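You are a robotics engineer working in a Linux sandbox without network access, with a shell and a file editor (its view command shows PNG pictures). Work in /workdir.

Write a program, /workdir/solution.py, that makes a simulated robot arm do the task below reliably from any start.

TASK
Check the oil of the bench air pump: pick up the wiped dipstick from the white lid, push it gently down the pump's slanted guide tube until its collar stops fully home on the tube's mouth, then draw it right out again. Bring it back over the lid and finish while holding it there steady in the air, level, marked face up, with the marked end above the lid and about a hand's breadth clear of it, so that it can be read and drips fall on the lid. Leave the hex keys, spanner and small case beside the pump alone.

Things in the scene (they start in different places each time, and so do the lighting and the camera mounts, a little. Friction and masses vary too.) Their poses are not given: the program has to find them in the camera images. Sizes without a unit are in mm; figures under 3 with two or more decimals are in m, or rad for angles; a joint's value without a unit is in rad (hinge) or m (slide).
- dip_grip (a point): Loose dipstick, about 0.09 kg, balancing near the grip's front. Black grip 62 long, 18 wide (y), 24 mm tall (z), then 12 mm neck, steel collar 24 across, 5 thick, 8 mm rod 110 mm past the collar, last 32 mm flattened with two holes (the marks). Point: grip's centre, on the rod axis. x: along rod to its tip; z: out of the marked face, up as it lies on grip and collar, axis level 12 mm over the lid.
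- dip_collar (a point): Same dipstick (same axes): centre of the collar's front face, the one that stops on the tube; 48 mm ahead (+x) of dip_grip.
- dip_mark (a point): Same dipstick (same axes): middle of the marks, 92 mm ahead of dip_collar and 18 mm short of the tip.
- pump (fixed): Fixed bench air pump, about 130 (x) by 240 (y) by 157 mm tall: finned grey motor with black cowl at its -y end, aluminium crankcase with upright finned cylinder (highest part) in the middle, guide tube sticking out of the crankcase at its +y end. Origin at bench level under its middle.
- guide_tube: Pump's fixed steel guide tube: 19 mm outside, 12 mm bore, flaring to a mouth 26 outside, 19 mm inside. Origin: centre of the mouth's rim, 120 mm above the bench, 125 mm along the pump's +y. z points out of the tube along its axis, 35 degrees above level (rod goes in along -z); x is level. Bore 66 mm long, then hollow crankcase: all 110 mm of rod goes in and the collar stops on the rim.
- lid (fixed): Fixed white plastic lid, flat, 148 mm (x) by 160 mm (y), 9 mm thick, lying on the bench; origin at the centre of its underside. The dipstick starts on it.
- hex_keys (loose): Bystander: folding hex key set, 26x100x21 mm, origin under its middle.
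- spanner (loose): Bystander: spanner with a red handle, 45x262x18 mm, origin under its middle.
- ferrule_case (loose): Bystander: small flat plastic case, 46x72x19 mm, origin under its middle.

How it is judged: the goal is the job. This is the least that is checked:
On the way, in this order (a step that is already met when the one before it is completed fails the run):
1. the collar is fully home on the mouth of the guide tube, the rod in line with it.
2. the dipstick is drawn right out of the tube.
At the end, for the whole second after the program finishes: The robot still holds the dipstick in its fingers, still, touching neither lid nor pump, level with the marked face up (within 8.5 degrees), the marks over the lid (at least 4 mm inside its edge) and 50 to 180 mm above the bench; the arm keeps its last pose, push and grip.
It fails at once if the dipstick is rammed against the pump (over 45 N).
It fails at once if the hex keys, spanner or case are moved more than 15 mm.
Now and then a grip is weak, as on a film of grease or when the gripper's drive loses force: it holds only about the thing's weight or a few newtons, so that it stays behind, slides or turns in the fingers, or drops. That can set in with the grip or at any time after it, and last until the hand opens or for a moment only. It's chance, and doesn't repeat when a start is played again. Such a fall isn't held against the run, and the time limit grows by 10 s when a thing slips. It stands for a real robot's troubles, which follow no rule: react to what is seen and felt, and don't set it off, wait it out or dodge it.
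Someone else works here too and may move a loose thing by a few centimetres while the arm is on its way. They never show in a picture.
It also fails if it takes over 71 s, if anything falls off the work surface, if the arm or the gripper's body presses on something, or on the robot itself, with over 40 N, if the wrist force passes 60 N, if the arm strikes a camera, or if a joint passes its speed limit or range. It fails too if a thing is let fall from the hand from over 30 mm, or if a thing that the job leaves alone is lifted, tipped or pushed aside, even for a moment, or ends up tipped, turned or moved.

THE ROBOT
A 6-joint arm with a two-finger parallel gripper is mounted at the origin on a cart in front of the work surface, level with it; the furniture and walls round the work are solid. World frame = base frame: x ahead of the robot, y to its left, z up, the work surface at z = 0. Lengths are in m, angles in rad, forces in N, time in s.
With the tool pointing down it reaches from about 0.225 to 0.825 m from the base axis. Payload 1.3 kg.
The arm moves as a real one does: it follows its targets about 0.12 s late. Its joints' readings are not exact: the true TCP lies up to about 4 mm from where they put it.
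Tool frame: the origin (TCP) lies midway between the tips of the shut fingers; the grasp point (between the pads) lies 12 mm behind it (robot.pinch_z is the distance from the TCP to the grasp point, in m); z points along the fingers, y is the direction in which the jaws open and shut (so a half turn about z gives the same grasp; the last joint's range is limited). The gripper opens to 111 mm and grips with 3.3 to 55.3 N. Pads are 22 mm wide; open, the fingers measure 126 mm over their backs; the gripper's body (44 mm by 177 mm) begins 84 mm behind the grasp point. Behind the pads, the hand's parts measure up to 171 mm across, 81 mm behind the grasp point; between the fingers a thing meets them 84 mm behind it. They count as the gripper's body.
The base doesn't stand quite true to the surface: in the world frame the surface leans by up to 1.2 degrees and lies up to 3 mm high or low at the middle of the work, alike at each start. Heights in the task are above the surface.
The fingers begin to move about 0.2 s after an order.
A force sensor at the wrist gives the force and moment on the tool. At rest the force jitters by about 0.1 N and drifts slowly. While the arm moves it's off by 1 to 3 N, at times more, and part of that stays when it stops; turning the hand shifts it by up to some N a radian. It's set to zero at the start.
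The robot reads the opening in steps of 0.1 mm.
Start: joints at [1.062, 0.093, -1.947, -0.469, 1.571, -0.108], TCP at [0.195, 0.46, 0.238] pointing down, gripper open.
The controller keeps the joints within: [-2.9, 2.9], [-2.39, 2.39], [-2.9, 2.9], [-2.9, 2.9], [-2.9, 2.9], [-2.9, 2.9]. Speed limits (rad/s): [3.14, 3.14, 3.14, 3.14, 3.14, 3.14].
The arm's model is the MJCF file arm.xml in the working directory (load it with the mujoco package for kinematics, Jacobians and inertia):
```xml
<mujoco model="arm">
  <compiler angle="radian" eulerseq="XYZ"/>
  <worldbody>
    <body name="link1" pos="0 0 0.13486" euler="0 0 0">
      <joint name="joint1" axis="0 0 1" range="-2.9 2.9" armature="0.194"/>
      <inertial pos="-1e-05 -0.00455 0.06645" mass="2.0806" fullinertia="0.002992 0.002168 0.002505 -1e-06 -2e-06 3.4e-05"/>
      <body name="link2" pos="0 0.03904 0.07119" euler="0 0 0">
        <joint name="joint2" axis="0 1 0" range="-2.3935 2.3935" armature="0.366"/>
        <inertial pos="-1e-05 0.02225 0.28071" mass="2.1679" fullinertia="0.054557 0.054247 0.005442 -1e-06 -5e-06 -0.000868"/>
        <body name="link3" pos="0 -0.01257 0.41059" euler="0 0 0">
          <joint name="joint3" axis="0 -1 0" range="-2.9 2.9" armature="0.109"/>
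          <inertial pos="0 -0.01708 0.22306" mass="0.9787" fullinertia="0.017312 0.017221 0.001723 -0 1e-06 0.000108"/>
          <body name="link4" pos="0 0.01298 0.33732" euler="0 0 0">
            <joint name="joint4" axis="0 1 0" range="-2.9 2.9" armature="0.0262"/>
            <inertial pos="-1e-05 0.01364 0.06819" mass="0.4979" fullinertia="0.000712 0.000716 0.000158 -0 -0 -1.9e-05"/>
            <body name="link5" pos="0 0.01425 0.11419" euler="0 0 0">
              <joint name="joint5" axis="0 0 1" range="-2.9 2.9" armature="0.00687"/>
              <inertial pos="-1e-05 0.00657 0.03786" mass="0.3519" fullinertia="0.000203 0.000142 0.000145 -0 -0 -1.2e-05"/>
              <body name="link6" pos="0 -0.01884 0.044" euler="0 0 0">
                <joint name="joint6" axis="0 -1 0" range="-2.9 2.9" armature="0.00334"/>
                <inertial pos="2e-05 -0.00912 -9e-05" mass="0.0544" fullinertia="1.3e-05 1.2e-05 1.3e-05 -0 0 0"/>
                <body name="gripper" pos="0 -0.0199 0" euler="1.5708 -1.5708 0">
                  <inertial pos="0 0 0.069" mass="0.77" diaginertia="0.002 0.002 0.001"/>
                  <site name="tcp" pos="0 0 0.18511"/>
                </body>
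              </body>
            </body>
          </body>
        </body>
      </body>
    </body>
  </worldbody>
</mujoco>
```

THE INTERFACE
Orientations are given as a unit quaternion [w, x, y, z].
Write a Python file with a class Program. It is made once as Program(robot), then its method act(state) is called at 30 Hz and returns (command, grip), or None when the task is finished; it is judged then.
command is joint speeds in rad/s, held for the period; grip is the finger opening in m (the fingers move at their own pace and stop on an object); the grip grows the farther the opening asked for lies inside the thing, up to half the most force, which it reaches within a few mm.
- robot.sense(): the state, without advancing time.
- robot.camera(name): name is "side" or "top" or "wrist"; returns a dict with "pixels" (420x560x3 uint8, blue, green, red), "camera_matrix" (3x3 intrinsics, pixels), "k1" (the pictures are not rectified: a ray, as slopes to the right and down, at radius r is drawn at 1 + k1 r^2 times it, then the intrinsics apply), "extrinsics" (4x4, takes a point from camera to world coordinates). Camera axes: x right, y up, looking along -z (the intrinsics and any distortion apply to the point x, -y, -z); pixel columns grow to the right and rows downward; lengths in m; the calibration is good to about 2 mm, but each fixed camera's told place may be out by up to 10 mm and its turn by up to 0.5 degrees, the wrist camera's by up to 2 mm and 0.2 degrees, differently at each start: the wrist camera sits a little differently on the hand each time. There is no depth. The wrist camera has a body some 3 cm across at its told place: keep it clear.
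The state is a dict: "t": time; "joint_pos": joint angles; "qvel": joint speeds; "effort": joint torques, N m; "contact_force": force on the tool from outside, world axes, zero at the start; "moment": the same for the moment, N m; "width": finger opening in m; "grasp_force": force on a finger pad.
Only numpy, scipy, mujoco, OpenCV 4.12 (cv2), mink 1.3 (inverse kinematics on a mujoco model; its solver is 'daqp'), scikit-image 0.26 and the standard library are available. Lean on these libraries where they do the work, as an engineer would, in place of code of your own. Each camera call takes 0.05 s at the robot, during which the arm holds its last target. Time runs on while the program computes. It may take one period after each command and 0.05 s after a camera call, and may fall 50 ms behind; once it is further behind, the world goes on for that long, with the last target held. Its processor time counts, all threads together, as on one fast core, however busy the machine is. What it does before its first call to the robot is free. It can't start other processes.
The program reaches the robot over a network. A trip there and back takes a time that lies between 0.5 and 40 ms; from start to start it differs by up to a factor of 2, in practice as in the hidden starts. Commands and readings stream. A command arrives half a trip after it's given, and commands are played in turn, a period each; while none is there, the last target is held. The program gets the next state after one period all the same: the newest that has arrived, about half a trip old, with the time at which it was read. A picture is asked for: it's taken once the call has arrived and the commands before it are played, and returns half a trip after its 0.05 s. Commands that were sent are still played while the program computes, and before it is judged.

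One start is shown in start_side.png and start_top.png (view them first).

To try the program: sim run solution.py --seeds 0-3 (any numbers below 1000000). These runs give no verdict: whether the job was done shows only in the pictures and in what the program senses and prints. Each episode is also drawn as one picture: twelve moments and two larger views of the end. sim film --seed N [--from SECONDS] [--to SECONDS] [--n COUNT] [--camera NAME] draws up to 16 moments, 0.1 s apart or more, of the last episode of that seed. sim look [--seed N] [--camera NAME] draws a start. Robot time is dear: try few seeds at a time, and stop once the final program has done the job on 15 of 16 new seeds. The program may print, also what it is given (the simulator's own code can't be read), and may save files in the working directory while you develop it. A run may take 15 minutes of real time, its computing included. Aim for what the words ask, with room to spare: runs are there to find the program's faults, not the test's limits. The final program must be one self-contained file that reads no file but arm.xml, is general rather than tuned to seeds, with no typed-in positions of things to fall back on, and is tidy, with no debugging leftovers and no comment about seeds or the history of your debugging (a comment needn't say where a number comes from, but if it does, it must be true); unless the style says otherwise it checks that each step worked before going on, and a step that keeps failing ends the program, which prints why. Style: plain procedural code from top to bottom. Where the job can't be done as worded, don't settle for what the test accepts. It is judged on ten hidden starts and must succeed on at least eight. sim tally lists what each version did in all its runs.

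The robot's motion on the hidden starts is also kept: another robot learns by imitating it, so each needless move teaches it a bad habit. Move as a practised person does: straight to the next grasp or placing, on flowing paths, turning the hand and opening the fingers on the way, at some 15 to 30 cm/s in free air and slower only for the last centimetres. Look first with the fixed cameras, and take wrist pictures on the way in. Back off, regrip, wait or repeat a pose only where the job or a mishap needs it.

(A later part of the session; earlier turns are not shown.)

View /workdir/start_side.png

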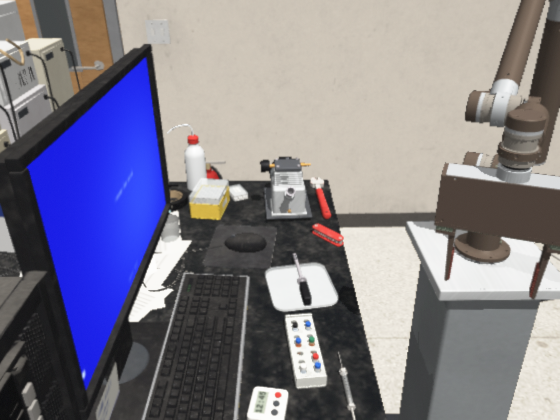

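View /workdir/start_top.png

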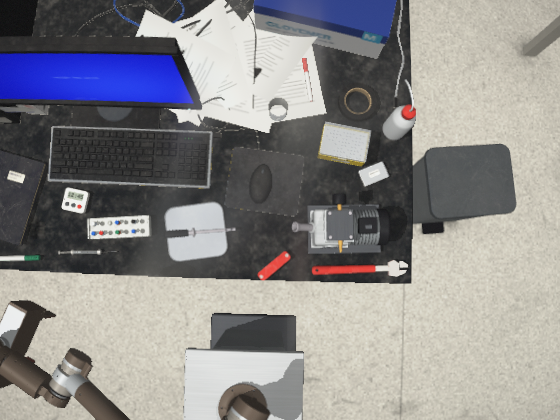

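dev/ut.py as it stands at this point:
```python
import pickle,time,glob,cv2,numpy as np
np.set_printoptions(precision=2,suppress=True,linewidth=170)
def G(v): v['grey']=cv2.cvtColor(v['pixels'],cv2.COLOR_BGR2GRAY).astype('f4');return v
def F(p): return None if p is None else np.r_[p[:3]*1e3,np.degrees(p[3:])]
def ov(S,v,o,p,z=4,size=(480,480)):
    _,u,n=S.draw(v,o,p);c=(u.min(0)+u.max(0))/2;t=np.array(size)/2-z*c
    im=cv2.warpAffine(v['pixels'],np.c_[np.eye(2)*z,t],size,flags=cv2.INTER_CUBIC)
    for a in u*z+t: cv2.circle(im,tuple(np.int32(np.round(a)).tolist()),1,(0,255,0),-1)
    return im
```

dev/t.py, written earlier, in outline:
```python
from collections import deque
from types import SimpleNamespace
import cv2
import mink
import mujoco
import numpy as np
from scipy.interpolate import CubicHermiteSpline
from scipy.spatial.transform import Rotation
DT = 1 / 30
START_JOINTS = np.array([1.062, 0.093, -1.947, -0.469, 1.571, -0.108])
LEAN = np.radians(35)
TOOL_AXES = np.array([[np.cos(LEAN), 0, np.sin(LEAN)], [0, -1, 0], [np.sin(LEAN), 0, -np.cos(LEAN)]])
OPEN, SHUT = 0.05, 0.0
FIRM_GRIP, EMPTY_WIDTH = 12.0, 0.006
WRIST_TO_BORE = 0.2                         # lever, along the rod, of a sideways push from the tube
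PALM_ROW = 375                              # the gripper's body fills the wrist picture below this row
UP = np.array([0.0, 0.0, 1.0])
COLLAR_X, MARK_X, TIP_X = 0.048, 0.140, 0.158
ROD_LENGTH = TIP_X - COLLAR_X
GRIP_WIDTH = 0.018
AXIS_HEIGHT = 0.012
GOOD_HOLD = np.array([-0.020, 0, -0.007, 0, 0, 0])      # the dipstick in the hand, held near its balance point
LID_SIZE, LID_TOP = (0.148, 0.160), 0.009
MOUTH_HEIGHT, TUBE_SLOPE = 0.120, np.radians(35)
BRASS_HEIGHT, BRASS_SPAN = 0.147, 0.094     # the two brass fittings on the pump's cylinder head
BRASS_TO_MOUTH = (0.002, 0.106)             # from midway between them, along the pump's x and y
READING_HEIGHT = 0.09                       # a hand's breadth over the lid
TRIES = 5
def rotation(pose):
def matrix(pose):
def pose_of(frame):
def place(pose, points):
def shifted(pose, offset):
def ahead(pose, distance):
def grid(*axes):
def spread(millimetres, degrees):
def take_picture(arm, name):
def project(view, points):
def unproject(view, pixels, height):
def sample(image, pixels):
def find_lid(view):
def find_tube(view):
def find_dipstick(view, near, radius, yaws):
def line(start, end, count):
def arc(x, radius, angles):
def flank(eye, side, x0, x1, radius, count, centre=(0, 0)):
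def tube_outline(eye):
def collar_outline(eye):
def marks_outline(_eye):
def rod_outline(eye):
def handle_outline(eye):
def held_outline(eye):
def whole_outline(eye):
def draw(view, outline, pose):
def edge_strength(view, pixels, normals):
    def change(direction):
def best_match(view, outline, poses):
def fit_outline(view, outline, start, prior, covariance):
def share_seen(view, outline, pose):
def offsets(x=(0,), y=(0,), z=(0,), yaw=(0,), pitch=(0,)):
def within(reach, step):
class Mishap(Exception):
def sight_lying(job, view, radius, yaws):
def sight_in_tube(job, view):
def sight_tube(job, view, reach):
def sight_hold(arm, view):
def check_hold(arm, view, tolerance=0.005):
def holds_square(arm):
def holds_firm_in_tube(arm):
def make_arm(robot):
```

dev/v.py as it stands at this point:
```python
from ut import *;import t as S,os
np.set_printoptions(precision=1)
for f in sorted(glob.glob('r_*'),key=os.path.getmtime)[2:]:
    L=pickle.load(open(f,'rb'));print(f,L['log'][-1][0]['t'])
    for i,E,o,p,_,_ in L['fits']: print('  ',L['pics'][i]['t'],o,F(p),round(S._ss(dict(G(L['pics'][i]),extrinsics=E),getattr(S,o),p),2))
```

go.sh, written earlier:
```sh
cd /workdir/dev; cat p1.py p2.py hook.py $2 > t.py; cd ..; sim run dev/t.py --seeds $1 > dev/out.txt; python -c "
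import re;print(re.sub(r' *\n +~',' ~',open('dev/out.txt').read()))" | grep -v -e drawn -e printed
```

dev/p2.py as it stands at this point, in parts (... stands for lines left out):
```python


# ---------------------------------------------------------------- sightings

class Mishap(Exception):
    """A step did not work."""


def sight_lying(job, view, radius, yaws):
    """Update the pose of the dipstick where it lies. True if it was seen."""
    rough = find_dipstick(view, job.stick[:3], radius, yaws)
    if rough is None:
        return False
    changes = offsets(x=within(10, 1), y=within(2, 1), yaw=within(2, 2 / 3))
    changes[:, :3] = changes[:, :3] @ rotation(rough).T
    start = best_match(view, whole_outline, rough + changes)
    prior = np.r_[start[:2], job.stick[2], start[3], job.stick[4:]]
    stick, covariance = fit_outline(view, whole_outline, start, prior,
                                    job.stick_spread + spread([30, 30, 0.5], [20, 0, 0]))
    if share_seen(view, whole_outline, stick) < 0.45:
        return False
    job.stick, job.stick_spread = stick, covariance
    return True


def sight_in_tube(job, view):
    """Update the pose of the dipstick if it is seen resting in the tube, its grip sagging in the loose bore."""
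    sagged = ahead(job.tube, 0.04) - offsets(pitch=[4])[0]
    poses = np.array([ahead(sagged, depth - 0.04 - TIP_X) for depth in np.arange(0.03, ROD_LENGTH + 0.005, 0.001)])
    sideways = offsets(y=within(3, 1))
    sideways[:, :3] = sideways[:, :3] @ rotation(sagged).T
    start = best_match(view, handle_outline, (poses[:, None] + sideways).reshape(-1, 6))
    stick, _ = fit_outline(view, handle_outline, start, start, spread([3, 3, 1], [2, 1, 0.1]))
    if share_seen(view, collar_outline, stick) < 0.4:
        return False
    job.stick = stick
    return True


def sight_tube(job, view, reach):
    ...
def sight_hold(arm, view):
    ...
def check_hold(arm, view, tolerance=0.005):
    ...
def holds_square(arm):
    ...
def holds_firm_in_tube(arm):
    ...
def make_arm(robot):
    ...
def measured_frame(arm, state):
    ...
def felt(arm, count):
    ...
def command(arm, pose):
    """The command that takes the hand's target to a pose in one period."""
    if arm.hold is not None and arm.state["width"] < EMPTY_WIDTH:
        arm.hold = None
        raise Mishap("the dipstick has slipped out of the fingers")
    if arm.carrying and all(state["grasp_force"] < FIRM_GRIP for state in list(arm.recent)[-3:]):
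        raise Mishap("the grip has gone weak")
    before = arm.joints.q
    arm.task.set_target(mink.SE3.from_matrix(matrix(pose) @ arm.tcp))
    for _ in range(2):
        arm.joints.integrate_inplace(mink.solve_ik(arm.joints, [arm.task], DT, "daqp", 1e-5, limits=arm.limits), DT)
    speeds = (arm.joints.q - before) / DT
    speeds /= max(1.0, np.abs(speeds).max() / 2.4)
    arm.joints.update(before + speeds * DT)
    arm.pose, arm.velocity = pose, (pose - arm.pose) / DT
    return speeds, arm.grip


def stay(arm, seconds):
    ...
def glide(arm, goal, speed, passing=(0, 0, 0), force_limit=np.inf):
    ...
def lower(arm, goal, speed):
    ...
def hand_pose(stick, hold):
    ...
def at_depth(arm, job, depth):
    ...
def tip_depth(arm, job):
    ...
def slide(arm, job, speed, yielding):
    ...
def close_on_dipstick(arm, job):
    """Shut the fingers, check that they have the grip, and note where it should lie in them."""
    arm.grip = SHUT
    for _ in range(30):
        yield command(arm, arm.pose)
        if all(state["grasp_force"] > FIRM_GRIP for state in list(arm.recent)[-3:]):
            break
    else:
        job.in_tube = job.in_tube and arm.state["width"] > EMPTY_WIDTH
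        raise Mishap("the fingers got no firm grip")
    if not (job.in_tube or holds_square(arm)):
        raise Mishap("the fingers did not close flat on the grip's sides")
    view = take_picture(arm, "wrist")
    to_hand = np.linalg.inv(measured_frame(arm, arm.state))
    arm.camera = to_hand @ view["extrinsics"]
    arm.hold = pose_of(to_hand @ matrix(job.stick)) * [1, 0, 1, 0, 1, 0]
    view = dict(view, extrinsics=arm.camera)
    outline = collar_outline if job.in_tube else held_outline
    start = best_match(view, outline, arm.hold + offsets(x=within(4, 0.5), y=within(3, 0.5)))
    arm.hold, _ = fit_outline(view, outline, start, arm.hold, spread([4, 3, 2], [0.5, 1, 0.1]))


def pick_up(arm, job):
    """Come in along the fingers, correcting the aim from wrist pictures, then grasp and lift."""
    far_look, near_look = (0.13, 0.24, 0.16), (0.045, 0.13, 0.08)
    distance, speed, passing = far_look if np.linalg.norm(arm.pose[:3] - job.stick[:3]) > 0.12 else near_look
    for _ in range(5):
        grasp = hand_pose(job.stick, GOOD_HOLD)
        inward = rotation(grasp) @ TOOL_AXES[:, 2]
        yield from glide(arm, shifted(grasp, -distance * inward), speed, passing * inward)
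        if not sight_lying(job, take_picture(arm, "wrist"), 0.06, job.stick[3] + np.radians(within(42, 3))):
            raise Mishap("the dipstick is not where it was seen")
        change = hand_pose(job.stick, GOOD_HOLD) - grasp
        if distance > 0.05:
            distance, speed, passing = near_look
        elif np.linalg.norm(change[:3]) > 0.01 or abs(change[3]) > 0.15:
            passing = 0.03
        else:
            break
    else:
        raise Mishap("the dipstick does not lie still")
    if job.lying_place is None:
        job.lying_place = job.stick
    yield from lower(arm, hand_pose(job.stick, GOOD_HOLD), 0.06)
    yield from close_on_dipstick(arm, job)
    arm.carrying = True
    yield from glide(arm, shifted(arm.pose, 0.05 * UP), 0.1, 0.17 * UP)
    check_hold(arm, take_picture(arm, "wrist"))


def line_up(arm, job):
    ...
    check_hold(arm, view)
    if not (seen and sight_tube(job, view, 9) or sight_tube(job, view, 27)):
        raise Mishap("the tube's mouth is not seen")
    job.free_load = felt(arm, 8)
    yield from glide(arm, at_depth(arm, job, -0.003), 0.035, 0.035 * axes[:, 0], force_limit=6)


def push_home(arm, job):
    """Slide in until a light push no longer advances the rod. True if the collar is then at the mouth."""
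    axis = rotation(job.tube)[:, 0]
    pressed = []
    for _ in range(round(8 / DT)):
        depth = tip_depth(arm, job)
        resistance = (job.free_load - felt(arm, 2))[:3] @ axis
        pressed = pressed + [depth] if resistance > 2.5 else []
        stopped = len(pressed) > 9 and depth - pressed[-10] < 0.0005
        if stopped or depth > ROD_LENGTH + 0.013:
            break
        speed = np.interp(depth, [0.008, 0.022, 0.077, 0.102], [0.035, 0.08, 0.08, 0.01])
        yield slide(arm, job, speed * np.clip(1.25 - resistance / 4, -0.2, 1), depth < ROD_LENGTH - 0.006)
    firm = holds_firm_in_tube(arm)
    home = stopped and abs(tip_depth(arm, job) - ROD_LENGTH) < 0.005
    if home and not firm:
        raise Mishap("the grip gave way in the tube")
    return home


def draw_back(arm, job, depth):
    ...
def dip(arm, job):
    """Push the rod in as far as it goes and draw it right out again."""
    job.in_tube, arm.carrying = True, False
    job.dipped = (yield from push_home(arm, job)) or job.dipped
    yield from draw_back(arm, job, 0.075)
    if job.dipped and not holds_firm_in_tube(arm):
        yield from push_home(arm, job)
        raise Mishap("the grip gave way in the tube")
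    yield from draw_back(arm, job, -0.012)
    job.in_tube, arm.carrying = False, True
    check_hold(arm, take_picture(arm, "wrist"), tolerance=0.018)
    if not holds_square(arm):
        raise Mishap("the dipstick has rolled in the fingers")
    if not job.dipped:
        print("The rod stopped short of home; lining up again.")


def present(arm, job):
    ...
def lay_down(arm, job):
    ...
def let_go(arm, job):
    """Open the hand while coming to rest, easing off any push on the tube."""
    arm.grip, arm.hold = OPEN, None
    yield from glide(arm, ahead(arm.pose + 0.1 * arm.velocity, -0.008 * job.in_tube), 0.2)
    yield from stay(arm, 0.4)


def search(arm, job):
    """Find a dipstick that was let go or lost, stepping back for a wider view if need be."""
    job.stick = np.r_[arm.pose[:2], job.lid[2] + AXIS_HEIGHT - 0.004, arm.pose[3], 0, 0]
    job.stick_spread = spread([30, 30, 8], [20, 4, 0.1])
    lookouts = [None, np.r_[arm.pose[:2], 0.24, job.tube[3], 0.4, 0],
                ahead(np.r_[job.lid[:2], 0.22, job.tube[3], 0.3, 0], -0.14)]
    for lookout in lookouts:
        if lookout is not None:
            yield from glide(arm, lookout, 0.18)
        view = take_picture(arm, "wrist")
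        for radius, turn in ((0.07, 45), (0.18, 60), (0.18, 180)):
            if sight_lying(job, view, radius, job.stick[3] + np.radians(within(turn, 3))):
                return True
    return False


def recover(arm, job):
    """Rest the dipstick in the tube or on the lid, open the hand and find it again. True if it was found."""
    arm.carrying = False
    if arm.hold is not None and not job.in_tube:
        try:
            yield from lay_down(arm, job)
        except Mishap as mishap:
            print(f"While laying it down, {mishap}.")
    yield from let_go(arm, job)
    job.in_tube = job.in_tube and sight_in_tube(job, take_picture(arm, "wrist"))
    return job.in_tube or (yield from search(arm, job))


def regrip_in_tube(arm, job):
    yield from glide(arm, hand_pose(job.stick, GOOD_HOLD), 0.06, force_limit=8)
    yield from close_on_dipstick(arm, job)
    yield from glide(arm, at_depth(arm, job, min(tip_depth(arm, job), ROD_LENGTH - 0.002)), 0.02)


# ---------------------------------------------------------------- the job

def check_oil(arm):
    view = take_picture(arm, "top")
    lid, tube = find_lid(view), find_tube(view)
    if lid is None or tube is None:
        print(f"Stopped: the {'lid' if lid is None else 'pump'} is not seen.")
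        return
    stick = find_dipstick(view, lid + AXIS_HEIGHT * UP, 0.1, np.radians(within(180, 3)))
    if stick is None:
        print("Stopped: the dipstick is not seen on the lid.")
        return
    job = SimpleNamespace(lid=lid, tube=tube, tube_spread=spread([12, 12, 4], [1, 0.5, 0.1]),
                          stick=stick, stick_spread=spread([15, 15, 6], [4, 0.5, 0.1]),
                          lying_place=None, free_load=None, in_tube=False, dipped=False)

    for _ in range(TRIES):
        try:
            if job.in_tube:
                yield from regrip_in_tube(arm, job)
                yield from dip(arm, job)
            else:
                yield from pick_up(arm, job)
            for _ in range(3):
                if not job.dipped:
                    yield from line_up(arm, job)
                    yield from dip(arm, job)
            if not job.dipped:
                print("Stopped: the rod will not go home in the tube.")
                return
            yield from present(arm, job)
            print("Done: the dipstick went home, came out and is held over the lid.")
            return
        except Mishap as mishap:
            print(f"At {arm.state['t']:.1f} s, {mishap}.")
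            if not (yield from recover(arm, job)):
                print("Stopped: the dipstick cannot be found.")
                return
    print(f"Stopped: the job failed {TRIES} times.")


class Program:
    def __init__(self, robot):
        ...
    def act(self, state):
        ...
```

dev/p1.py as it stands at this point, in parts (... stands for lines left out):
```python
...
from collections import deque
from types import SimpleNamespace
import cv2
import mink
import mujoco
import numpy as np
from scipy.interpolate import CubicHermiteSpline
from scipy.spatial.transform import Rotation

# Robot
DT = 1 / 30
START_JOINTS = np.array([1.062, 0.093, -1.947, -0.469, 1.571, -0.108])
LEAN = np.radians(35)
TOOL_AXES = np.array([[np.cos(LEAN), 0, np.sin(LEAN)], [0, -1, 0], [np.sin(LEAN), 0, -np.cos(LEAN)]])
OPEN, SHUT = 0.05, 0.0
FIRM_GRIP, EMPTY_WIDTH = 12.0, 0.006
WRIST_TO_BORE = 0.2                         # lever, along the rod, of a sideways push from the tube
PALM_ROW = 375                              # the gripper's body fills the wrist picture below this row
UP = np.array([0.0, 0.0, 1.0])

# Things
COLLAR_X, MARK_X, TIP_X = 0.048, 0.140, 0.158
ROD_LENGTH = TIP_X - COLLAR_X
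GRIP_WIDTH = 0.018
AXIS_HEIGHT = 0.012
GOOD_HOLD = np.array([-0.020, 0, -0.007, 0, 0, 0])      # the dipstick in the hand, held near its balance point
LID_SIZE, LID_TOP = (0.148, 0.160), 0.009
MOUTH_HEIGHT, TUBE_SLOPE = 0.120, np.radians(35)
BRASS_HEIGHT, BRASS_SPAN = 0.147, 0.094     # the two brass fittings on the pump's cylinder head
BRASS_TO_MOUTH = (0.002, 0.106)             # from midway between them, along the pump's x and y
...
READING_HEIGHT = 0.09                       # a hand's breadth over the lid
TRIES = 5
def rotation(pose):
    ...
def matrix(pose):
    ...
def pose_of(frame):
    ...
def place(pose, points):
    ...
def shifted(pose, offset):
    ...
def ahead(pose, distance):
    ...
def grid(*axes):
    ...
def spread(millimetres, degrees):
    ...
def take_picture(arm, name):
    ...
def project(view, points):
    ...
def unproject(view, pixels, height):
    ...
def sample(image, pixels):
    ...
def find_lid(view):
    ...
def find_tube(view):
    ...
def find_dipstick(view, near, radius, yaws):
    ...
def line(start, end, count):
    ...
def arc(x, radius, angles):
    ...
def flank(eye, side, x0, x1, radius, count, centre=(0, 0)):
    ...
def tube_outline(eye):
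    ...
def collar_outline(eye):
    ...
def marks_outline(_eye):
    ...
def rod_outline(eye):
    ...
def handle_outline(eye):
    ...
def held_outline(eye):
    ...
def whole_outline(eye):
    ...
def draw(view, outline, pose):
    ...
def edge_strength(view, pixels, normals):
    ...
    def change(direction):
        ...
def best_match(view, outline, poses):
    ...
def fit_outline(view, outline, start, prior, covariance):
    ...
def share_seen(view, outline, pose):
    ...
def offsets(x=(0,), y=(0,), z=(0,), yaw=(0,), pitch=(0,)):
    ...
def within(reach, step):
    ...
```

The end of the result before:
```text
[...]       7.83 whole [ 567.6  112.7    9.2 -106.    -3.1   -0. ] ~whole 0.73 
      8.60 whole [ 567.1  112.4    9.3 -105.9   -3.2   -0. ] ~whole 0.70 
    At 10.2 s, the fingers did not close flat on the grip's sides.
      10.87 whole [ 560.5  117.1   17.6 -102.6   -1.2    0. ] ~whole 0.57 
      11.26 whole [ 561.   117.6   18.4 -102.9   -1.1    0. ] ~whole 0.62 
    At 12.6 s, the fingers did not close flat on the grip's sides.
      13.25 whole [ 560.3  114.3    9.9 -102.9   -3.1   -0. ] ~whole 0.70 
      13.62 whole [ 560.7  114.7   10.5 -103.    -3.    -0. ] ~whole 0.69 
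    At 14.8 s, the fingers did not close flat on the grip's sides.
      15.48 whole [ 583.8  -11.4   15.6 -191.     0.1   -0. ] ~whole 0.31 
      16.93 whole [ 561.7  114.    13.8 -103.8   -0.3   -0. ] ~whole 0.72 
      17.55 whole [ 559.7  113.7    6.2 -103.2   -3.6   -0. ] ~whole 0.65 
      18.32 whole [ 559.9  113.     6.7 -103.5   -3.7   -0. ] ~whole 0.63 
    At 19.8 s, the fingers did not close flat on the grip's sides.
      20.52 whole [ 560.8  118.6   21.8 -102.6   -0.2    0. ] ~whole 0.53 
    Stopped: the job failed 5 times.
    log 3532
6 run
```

```bash
cd /workdir/dev; cat > v.py <<'E'
from ut import *;import t as S
rows=[]
for k,ts in {83325:(14.3,16.14,17.53),36327:(7.82,11.78,16.6),78369:(14.73,15.93,23.79),3532:(7.33,8.6,10.87)}.items():
    L=pickle.load(open(f'r_{k}.pkl','rb'));r=[]
    for t in ts:
        p=min(L['pics'],key=lambda p:abs(p['t']-t));im=p['pixels'].copy()
        for f in L['fits']:
            if f[0]==p['i']:
                for u in S.draw(dict(p,extrinsics=f[1]),getattr(S,f[2]),f[3])[1]: cv2.circle(im,tuple(np.int32(u.round()).tolist()),0,(0,255,0),-1)
        cv2.putText(im,'%d %.2f'%(k,p['t']),(5,410),0,.7,(0,255,255),2);r.append(im)
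    rows.append(np.hstack(r))
    print(k,sorted({(int(st['t']),round(st['width']*1e3)) for st,_,_ in L['log'] if st['grasp_force']>20 and abs(st['width']-.018)>.001}))
cv2.imwrite('a.png',np.vstack(rows))
E
python v.py; mkdir -p drops; for k in 83325 36327 78369 3532; do cp r_$k.pkl drops/; done; cd ..; sim film --seed 0 --from 5.3 --to 12.6 --n 12 --camera wrist; ls -t pics | head -1 | xargs -I{} cp pics/{} dev/b.png
```

View /workdir/dev/a.png

View /workdir/dev/b.png

```text
83325 [(18, 24), (19, 24), (23, 24), (24, 24), (28, 24), (33, 24)]
36327 []
78369 []
3532 [(10, 24), (12, 23), (14, 24), (19, 24), (20, 24)]
picture: /workdir/pics/part_0_0.png
```

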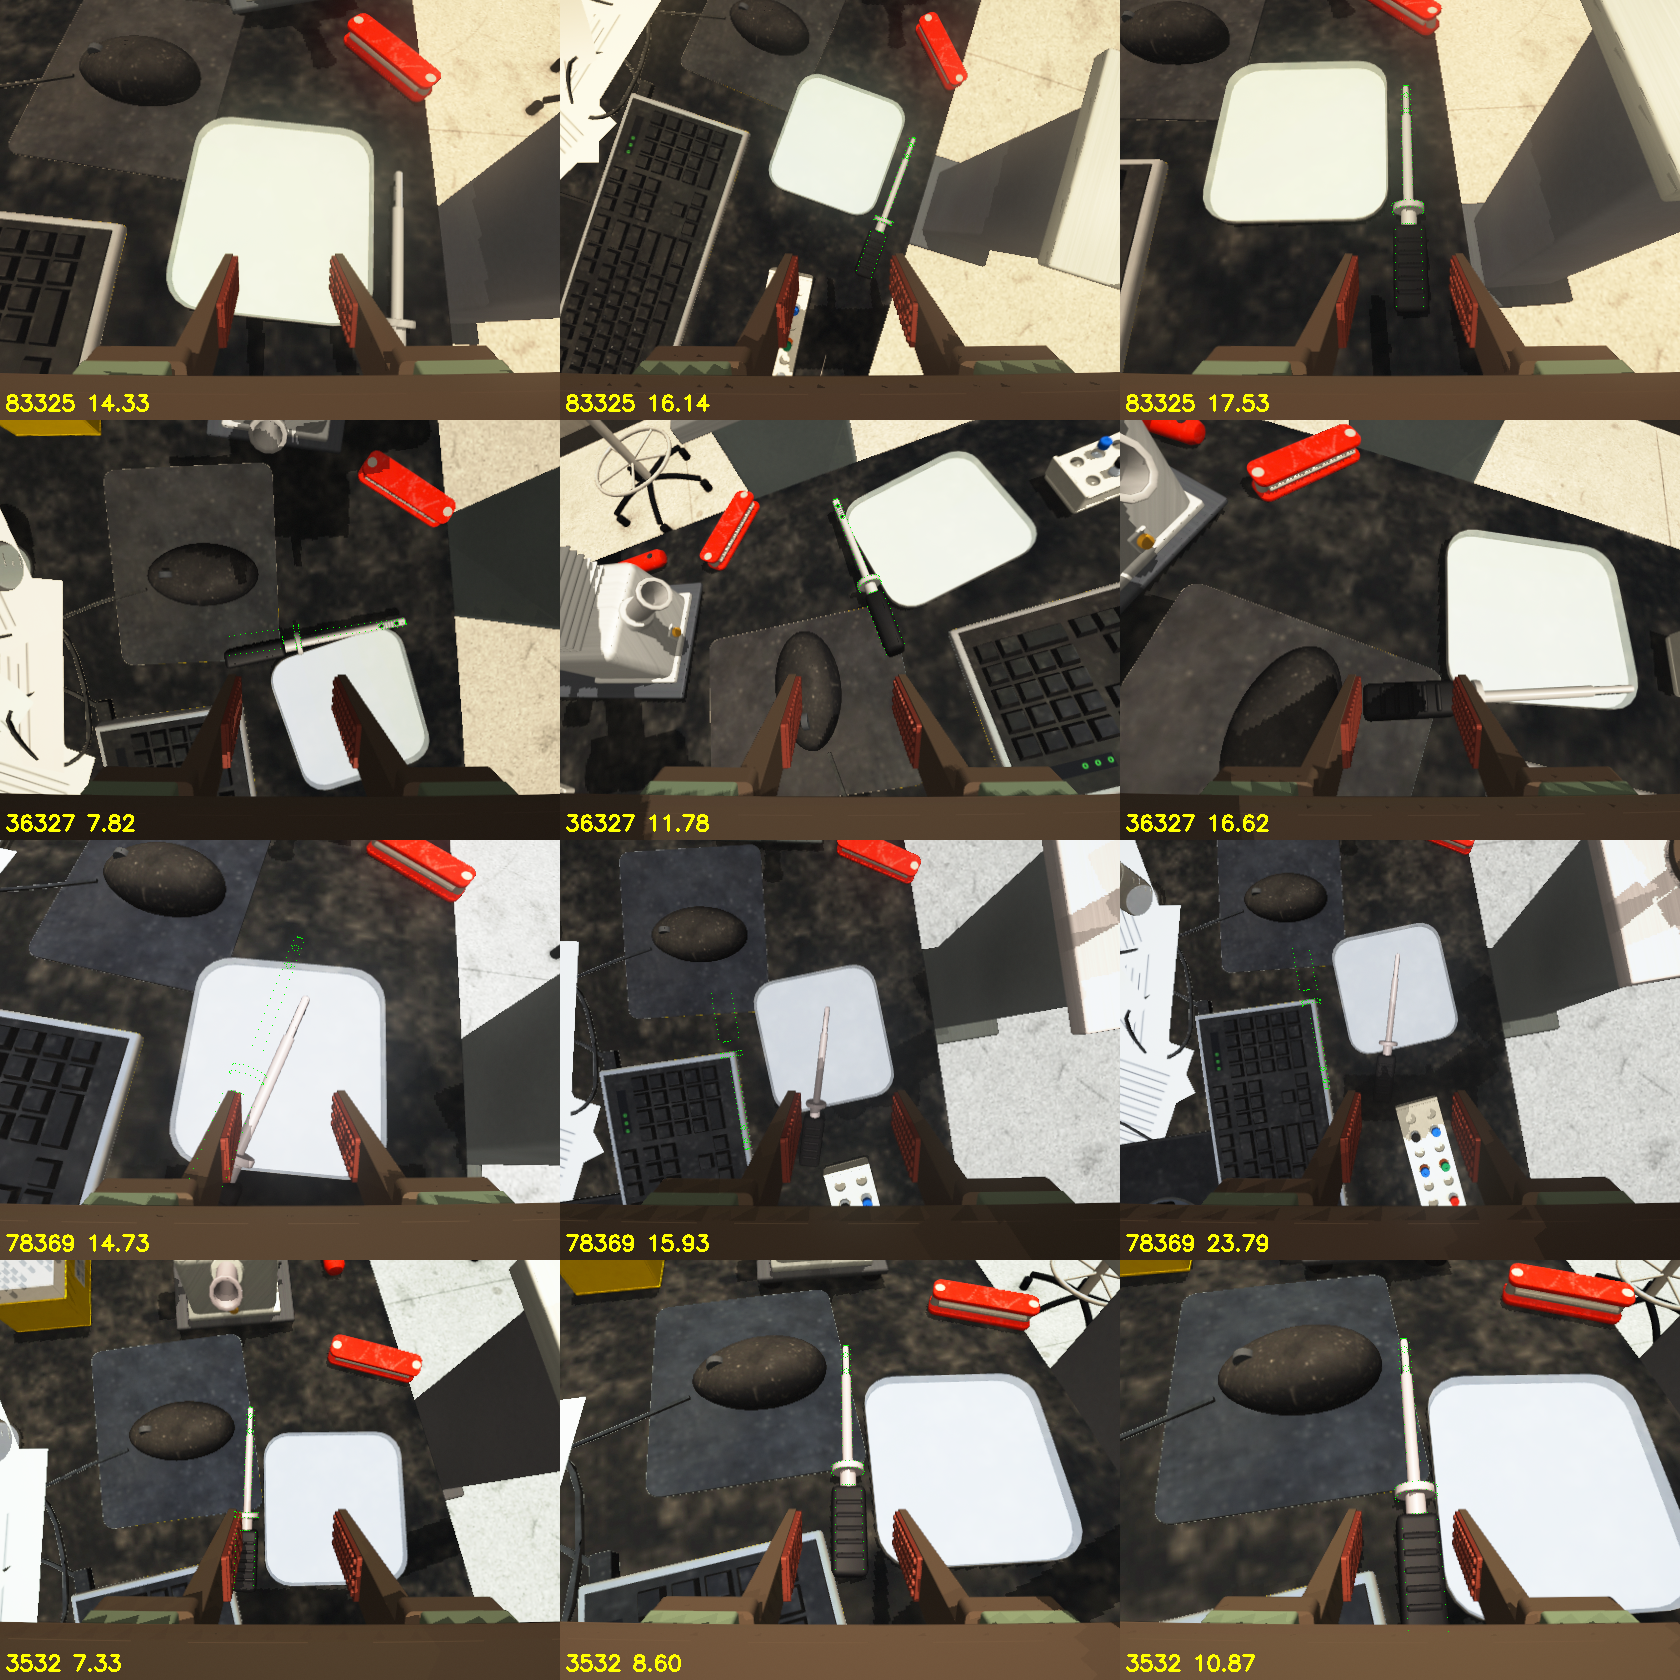

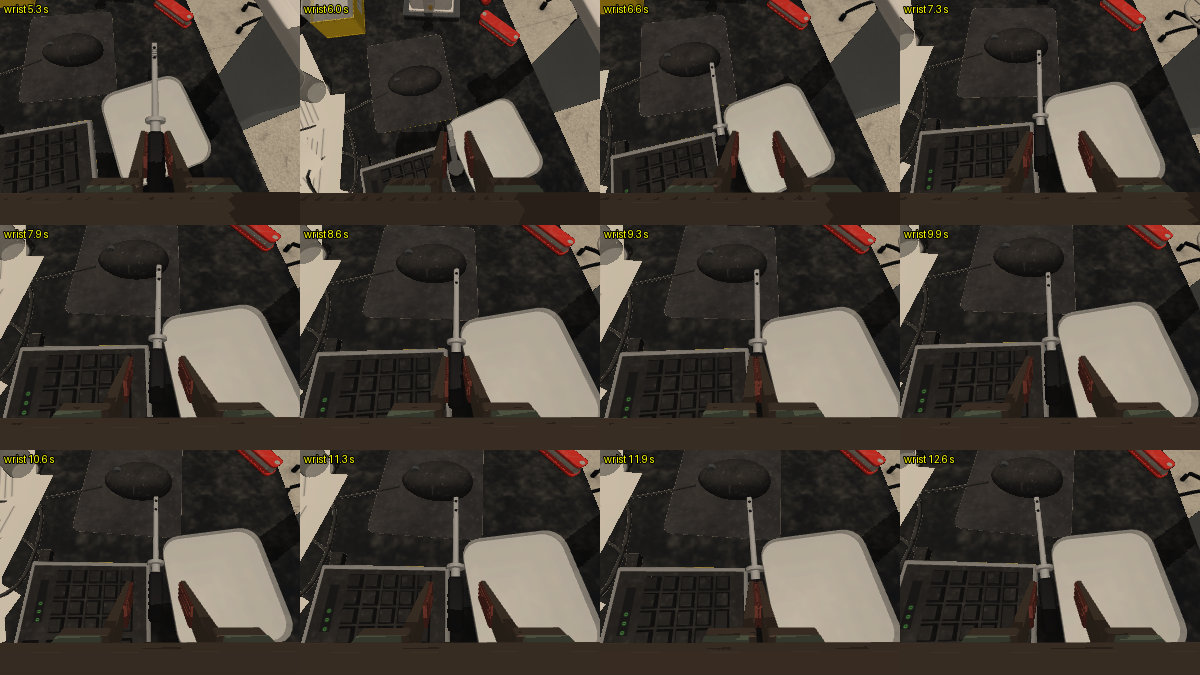

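```bash
cd /workdir/dev; python - <<'E'
s=open('p2.py').read()
def R(a,b):
    global s
    assert s.count(a)==1,a
    s=s.replace(a,b)
R('''    """A step did not work."""
''','''    """A step did not work, and a fresh grip may put that right."""


class GiveUp(Exception):
    """The job cannot be carried on."""
''')
R("whole_outline, stick) < 0.45","whole_outline, stick) < 0.52")
R('''def felt(''','''def solve_joints(arm, joints, pose, rounds):
    arm.task.set_target(mink.SE3.from_matrix(matrix(pose) @ arm.tcp))
    for _ in range(rounds):
        joints.integrate_inplace(mink.solve_ik(joints, [arm.task], DT, "daqp", 1e-5, limits=arm.limits), DT)


def can_reach(arm, goal):
    joints = mink.Configuration(arm.joints.model, arm.joints.q)
    for pose in np.linspace(arm.pose, goal, 8):
        solve_joints(arm, joints, pose, 3)
    return np.linalg.norm(arm.task.compute_error(joints)) < 0.002


def felt(''')
R('''    arm.task.set_target(mink.SE3.from_matrix(matrix(pose) @ arm.tcp))
    for _ in range(2):
        arm.joints.integrate_inplace(mink.solve_ik(arm.joints, [arm.task], DT, "daqp", 1e-5, limits=arm.limits), DT)
''','''    solve_joints(arm, arm.joints, pose, 2)
''')
R('''    for _ in range(5):
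        grasp = hand_pose(job.stick, GOOD_HOLD)
''','''    fallen = job.lying_place is not None and np.linalg.norm(job.stick[:2] - job.lying_place[:2]) > 0.03
    if fallen and not can_reach(arm, hand_pose(job.stick, GOOD_HOLD)):
        raise GiveUp("the dipstick has fallen where the hand cannot reach it")
    arm.grip = AJAR if fallen else OPEN
    for _ in range(5):
        grasp = hand_pose(job.stick, GOOD_HOLD)
''')
R("hand_pose(job.stick, GOOD_HOLD), 0.06)\n","hand_pose(job.stick, GOOD_HOLD), 0.028 if fallen else 0.06)\n")
R('''    if not (job.in_tube or holds_square(arm)):
''','''    if not (job.in_tube or holds_square(arm)):
        if abs(arm.state["width"] - GRIP_HEIGHT) < 0.001 and job.was_lost:
            yield from let_go(arm, job)
            raise GiveUp("the dipstick has fallen on its side, so this grasp cannot bring its marks face up")
''')
R('''    """Open the hand while coming to rest, easing off any push on the tube."""
    arm.grip, arm.hold = OPEN, None
    yield from glide(arm, ahead(arm.pose + 0.1 * arm.velocity, -0.008 * job.in_tube), 0.2)
    yield from stay(arm, 0.4)
''','''    """Open the hand while coming to rest, easing off any push on the tube."""
    rest = ahead(arm.pose + 0.1 * arm.velocity, -0.008 * job.in_tube)
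    if arm.state["width"] < EMPTY_WIDTH:
        rest[2] = max(rest[2], CLEAR_HEIGHT)
    arm.grip, arm.hold = AJAR, None
    yield from glide(arm, rest, 0.15)
    yield from stay(arm, 0.4)
''')
R("((0.07, 45), (0.18, 60), (0.18, 180))","((0.07, 45), (0.18, 81))")
R('''if need be."""
''','''if need be."""
    job.was_lost = True
''')
R('''                return True
    return False


def recover''','''                return
    raise GiveUp("the dipstick cannot be found")


def recover''')
R(" find it again. True if it was found."," find it again.")
R("    return job.in_tube or (yield from search(arm, job))","    if not job.in_tube:\n        yield from search(arm, job)")
R("def push_home(arm, job):","def push_home(arm, job, top_speed):")
R("[0.035, 0.08, 0.08, 0.01]","[0.035, top_speed, top_speed, 0.01]")
R("(yield from push_home(arm, job))","(yield from push_home(arm, job, 0.08))")
R("yield from push_home(arm, job)\n","yield from push_home(arm, job, 0.025)\n")
a=s.index('def check_oil');b=s.index('class Program')
s=s[:a]+'''def survey(arm):
    """Find the lid, the tube and the dipstick with the top camera."""
    view = take_picture(arm, "top")
    lid, tube = find_lid(view), find_tube(view)
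    if lid is None or tube is None:
        raise GiveUp(f"the {'lid' if lid is None else 'pump'} is not seen")
    stick = find_dipstick(view, lid + AXIS_HEIGHT * UP, 0.1, np.radians(within(180, 3)))
    if stick is None:
        raise GiveUp("the dipstick is not seen on the lid")
    return SimpleNamespace(lid=lid, tube=tube, tube_spread=spread([12, 12, 4], [1, 0.5, 0.1]),
                           stick=stick, stick_spread=spread([15, 15, 6], [4, 0.5, 0.1]),
                           lying_place=None, free_load=None, in_tube=False, dipped=False, was_lost=False)


def attempt(arm, job):
    """Do what is left of the job, starting with an empty hand."""
    if job.in_tube:
        yield from regrip_in_tube(arm, job)
        yield from dip(arm, job)
    else:
        yield from pick_up(arm, job)
    for _ in range(3):
        if not job.dipped:
            yield from line_up(arm, job)
            yield from dip(arm, job)
    if not job.dipped:
        raise GiveUp("the rod will not go home in the tube")
    yield from present(arm, job)


def check_oil(arm):
    try:
        job = survey(arm)
        for _ in range(TRIES):
            try:
                yield from attempt(arm, job)
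                print("Done: the dipstick went home, came out and is held over the lid.")
                return
            except Mishap as mishap:
                print(f"At {arm.state['t']:.1f} s, {mishap}.")
                yield from recover(arm, job)
        raise GiveUp(f"{TRIES} attempts have failed")
    except GiveUp as reason:
        print(f"Stopped: {reason}.")


'''+s[b:]
open('p2.py','w').write(s)
s=open('p1.py').read()
R("OPEN, SHUT = 0.05, 0.0","OPEN, AJAR, SHUT = 0.05, 0.036, 0.0")
R("GRIP_WIDTH = 0.018","GRIP_WIDTH, GRIP_HEIGHT = 0.018, 0.024")
R("TRIES = 5","CLEAR_HEIGHT = 0.06                         # the fingers are above what lies on the bench\nTRIES = 5")
open('p1.py','w').write(s)
E
cat > f2.py <<'E'
def _k(): return int(_L['pics'][0]['pixels'].sum())%100000
def _fault(s,st,r):
    t0,d,g={912:(5.4,.35,.022),83325:(6.6,2.5,.0179),3101:(8.3,.35,.022)}.get(_k(),(0,0,0))
    return (r[0],g) if t0<st['t']<t0+d and r[1]==0 else r
_st,_sl,_n=sight_tube,sight_lying,[0,0]
def sight_tube(job,view,reach):
    r=_st(job,view,reach);_n[0]+=1
    if _k()==36327 and _n[0]==2: job.tube=job.tube+[.009,0,0,0,0,0]
    return r
def sight_lying(job,*a):
    r=_sl(job,*a);_n[1]+=1
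    if _k()==36327 and _n[1]==1: job.stick=job.stick+[.035,.01,0,.3,0,0]
    return r
E
bash go.sh 0-3 f2.py
```

```text
seed 0: ran (22.53 s)
  peaks (forces smoothed over 0.04 s; joint_speed as a share of its limit): {'wrist_N': 22.46, 'joint_speed': 0.54}
      2.42 whole [ 503.7  204.9   22.3 -103.4    0.1    0. ] ~whole 0.89 
      3.12 whole [ 502.8  203.6   21.4 -103.3    0.1    0. ] ~whole 0.91 
      4.47 held [-18.8   0.3  -7.5   0.    0.1   0. ]
      5.03 held [-18.8   0.3  -7.5   0.    0.1   0. ] ~marks 1.00 ~collar 0.81 x=-18.8
    At 5.7 s, the grip has gone weak.
    While laying it down, the dipstick has slipped out of the fingers.
      6.83 whole [578.7 144.3  11.2 -95.1  -2.2  -0. ] ~whole 0.65 
      7.38 whole [577.5 143.2  11.2 -95.4  -2.5  -0. ] ~whole 0.71 
    At 9.2 s, the fingers got no firm grip.
      9.91 whole [578.4 149.9  11.5 -95.5  -1.5   0. ] ~whole 0.74 
      10.27 whole [578.1 143.9  11.  -95.4  -2.    0. ] ~whole 0.73 
    At 12.3 s, the fingers got no firm grip.
      12.97 whole [578.5 149.6  18.  -94.7   0.4   0. ] ~whole 0.69 
      13.33 whole [578.5 149.7  17.9 -94.7   0.3   0. ] ~whole 0.74 
    At 15.5 s, the fingers got no firm grip.
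      16.23 whole [573.1 158.9  28.  -89.6   4.    0. ] ~whole 0.42 
      16.23 whole [573.1 158.9  28.  -89.6   4.    0. ] ~whole 0.42 
      17.30 whole [580.9 155.5  12.9 -92.5   1.1  -0. ] ~whole 0.79 
      17.90 whole [579.5 155.5   9.8 -92.4  -0.4  -0. ] ~whole 0.86 
      18.63 whole [579.3 155.2  10.6 -92.6  -0.4  -0. ] ~whole 0.79 
    At 20.5 s, the fingers got no firm grip.
      21.17 whole [576.3 159.4  14.3 -88.7   0.2   0. ] ~whole 0.82 
    Stopped: 5 attempts have failed.
    log 912
seed 1: ran (22.04 s)
  peaks (forces smoothed over 0.04 s; joint_speed as a share of its limit): {'wrist_N': 9.03, 'joint_speed': 0.52}
      2.23 whole [480.1 140.6  22.5 -91.    0.1  -0. ] ~whole 0.92 
      2.98 whole [480.2 138.9  21.7 -91.1  -0.   -0. ] ~whole 0.91 
      4.35 held [-18.6   2.   -8.    0.3   0.   -0. ]
      4.92 held [-18.6   1.9  -8.    0.4   0.   -0. ] ~marks 0.92 ~collar 0.91 x=-18.6
      5.92 held [-18.6   2.1  -8.    0.3  -0.   -0. ] ~marks 0.92 ~collar 0.84 x=-18.6
      5.92 tube [452.9 -89.  117.7 -73.3  34.9   0. ] ~tube 0.58 
    At 7.0 s, the grip has gone weak.
      9.51 whole [481.  138.   19.8 -90.6  -0.3   0. ] ~whole 0.88 
      9.91 whole [481.  138.4  19.9 -90.6  -0.3   0. ] ~whole 0.90 
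      11.24 held [-19.3   1.9  -7.3   0.3  -0.    0. ]
      11.81 held [-19.3   1.8  -7.3   0.4  -0.    0. ] ~marks 0.83 ~collar 0.94 x=-19.3
      12.77 held [-19.3   1.8  -7.4   0.4   0.    0. ] ~marks 0.88 ~collar 0.91 x=-19.3
      12.77 tube [452.9 -89.2 117.7 -73.9  34.7   0. ] ~tube 0.72 
      13.97 held [-19.2   2.   -7.4   0.3   0.    0. ] ~marks 0.92 ~collar 0.84 x=-19.2
      13.97 tube [453.5 -88.1 117.8 -73.6  34.5   0. ] ~tube 0.72 
      18.79 held [-19.2   2.2  -7.5   0.2   0.1  -0. ] ~marks 0.62 ~collar 0.88 x=-19.2
      20.62 held [-19.3   1.7  -7.5   0.5  -0.1   0. ] ~marks 1.00 ~collar 0.94 x=-19.3
    Done: the dipstick went home, came out and is held over the lid.
    log 83325
seed 2: ran (22.94 s)
  peaks (forces smoothed over 0.04 s; joint_speed as a share of its limit): {'wrist_N': 9.09, 'joint_speed': 0.6}
      2.02 whole [464.  194.8  22.2 -76.6   0.    0. ] ~whole 0.92 
      2.76 whole [464.3 193.4  20.9 -76.4  -0.1  -0. ] ~whole 0.86 
      3.12 whole [463.8 192.9  19.8 -76.7  -0.3  -0. ] ~whole 0.84 
      4.48 held [-18.8   0.3  -8.2   0.1  -0.1   0. ]
      5.05 held [-18.8   0.2  -8.2   0.1  -0.1   0. ] ~marks 0.83 ~collar 0.94 x=-18.8
      6.25 held [-18.8   0.   -8.3   0.2  -0.1   0. ] ~marks 0.83 ~collar 0.72 x=-18.8
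      6.25 tube [ 521.7 -103.3  118.8 -105.6   34.9    0. ] ~tube 0.91 
      7.47 held [-18.8   0.1  -8.3   0.2  -0.1   0. ] ~marks 0.88 ~collar 0.69 x=-18.8
      7.47 tube [ 521.8 -103.2  117.8 -105.3   34.7    0. ] ~tube 0.79 
      12.34 held [-19.8   0.2  -8.4   0.    3.5   0. ] ~marks 0.96 ~collar 0.75 x=-19.8
    The rod stopped short of home; lining up again.
      12.74 held [-19.8   0.1  -8.4   0.    3.5   0. ] ~marks 1.00 ~collar 0.72 x=-19.8
      12.74 tube [ 522.1 -101.9  120.5 -105.2   34.5    0. ] ~tube 0.88 
      13.97 held [-19.9   0.1  -8.4   0.1   3.5   0. ] ~marks 0.88 ~collar 0.72 x=-19.9
      13.97 tube [ 521.9 -102.7  120.2 -105.1   34.6    0. ] ~tube 0.68 
      19.40 held [-19.8   0.3  -8.5  -0.    3.5   0. ] ~marks 0.88 ~collar 0.69 x=-19.8
      21.52 held [-19.9   0.6  -8.5  -0.1   3.5   0. ] ~marks 0.88 ~collar 0.84 x=-19.9
    Done: the dipstick went home, came out and is held over the lid.
    log 36327
seed 3: ran (17.51 s)
  peaks (forces smoothed over 0.04 s; joint_speed as a share of its limit): {'wrist_N': 33.62, 'joint_speed': 0.52}
      2.33 whole [485.6 139.4  22.8 -99.    0.1   0. ] ~whole 0.92 
      2.98 whole [485.4 138.3  22.2 -99.1   0.1   0. ] ~whole 0.92 
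      4.34 held [-18.6   0.7  -7.9   0.1  -0.1   0. ]
      4.90 held [-18.6   0.8  -7.9   0.   -0.1   0. ] ~marks 0.88 ~collar 0.84 x=-18.6
      5.79 held [-18.4   0.7  -8.    0.1   0.    0. ] ~marks 0.83 ~collar 0.81 x=-18.4
      5.79 tube [ 461.5 -126.1  120.2  -86.1   34.9   -0. ] ~tube 0.82 
      6.88 held [-18.5   0.6  -8.    0.1  -0.    0. ] ~marks 0.79 ~collar 0.75 x=-18.5
      6.88 tube [ 462.  -126.7  121.6  -86.    35.7   -0. ] ~tube 0.84 ~collar 0.69 x=3.0 ~collar 0.03 x=-18.5
    At 9.3 s, the grip gave way in the tube.
      10.03 handle [455.9 -83.7 145.2 -84.4  31.9   0. ] ~collar 0.72 x=455.9
      10.87 collar [-19.3   1.  -10.2  -0.    0.2   0. ]
      14.17 held [-19.    1.4 -10.2  -0.7  -2.3   0. ] ~marks 0.88 ~collar 0.75 x=-19.0
      16.10 held [-19.1   1.4 -10.3  -0.7  -2.1   0. ] ~marks 0.92 ~collar 0.91 x=-19.1
    Done: the dipstick went home, came out and is held over the lid.
    log 3101
4 run
```

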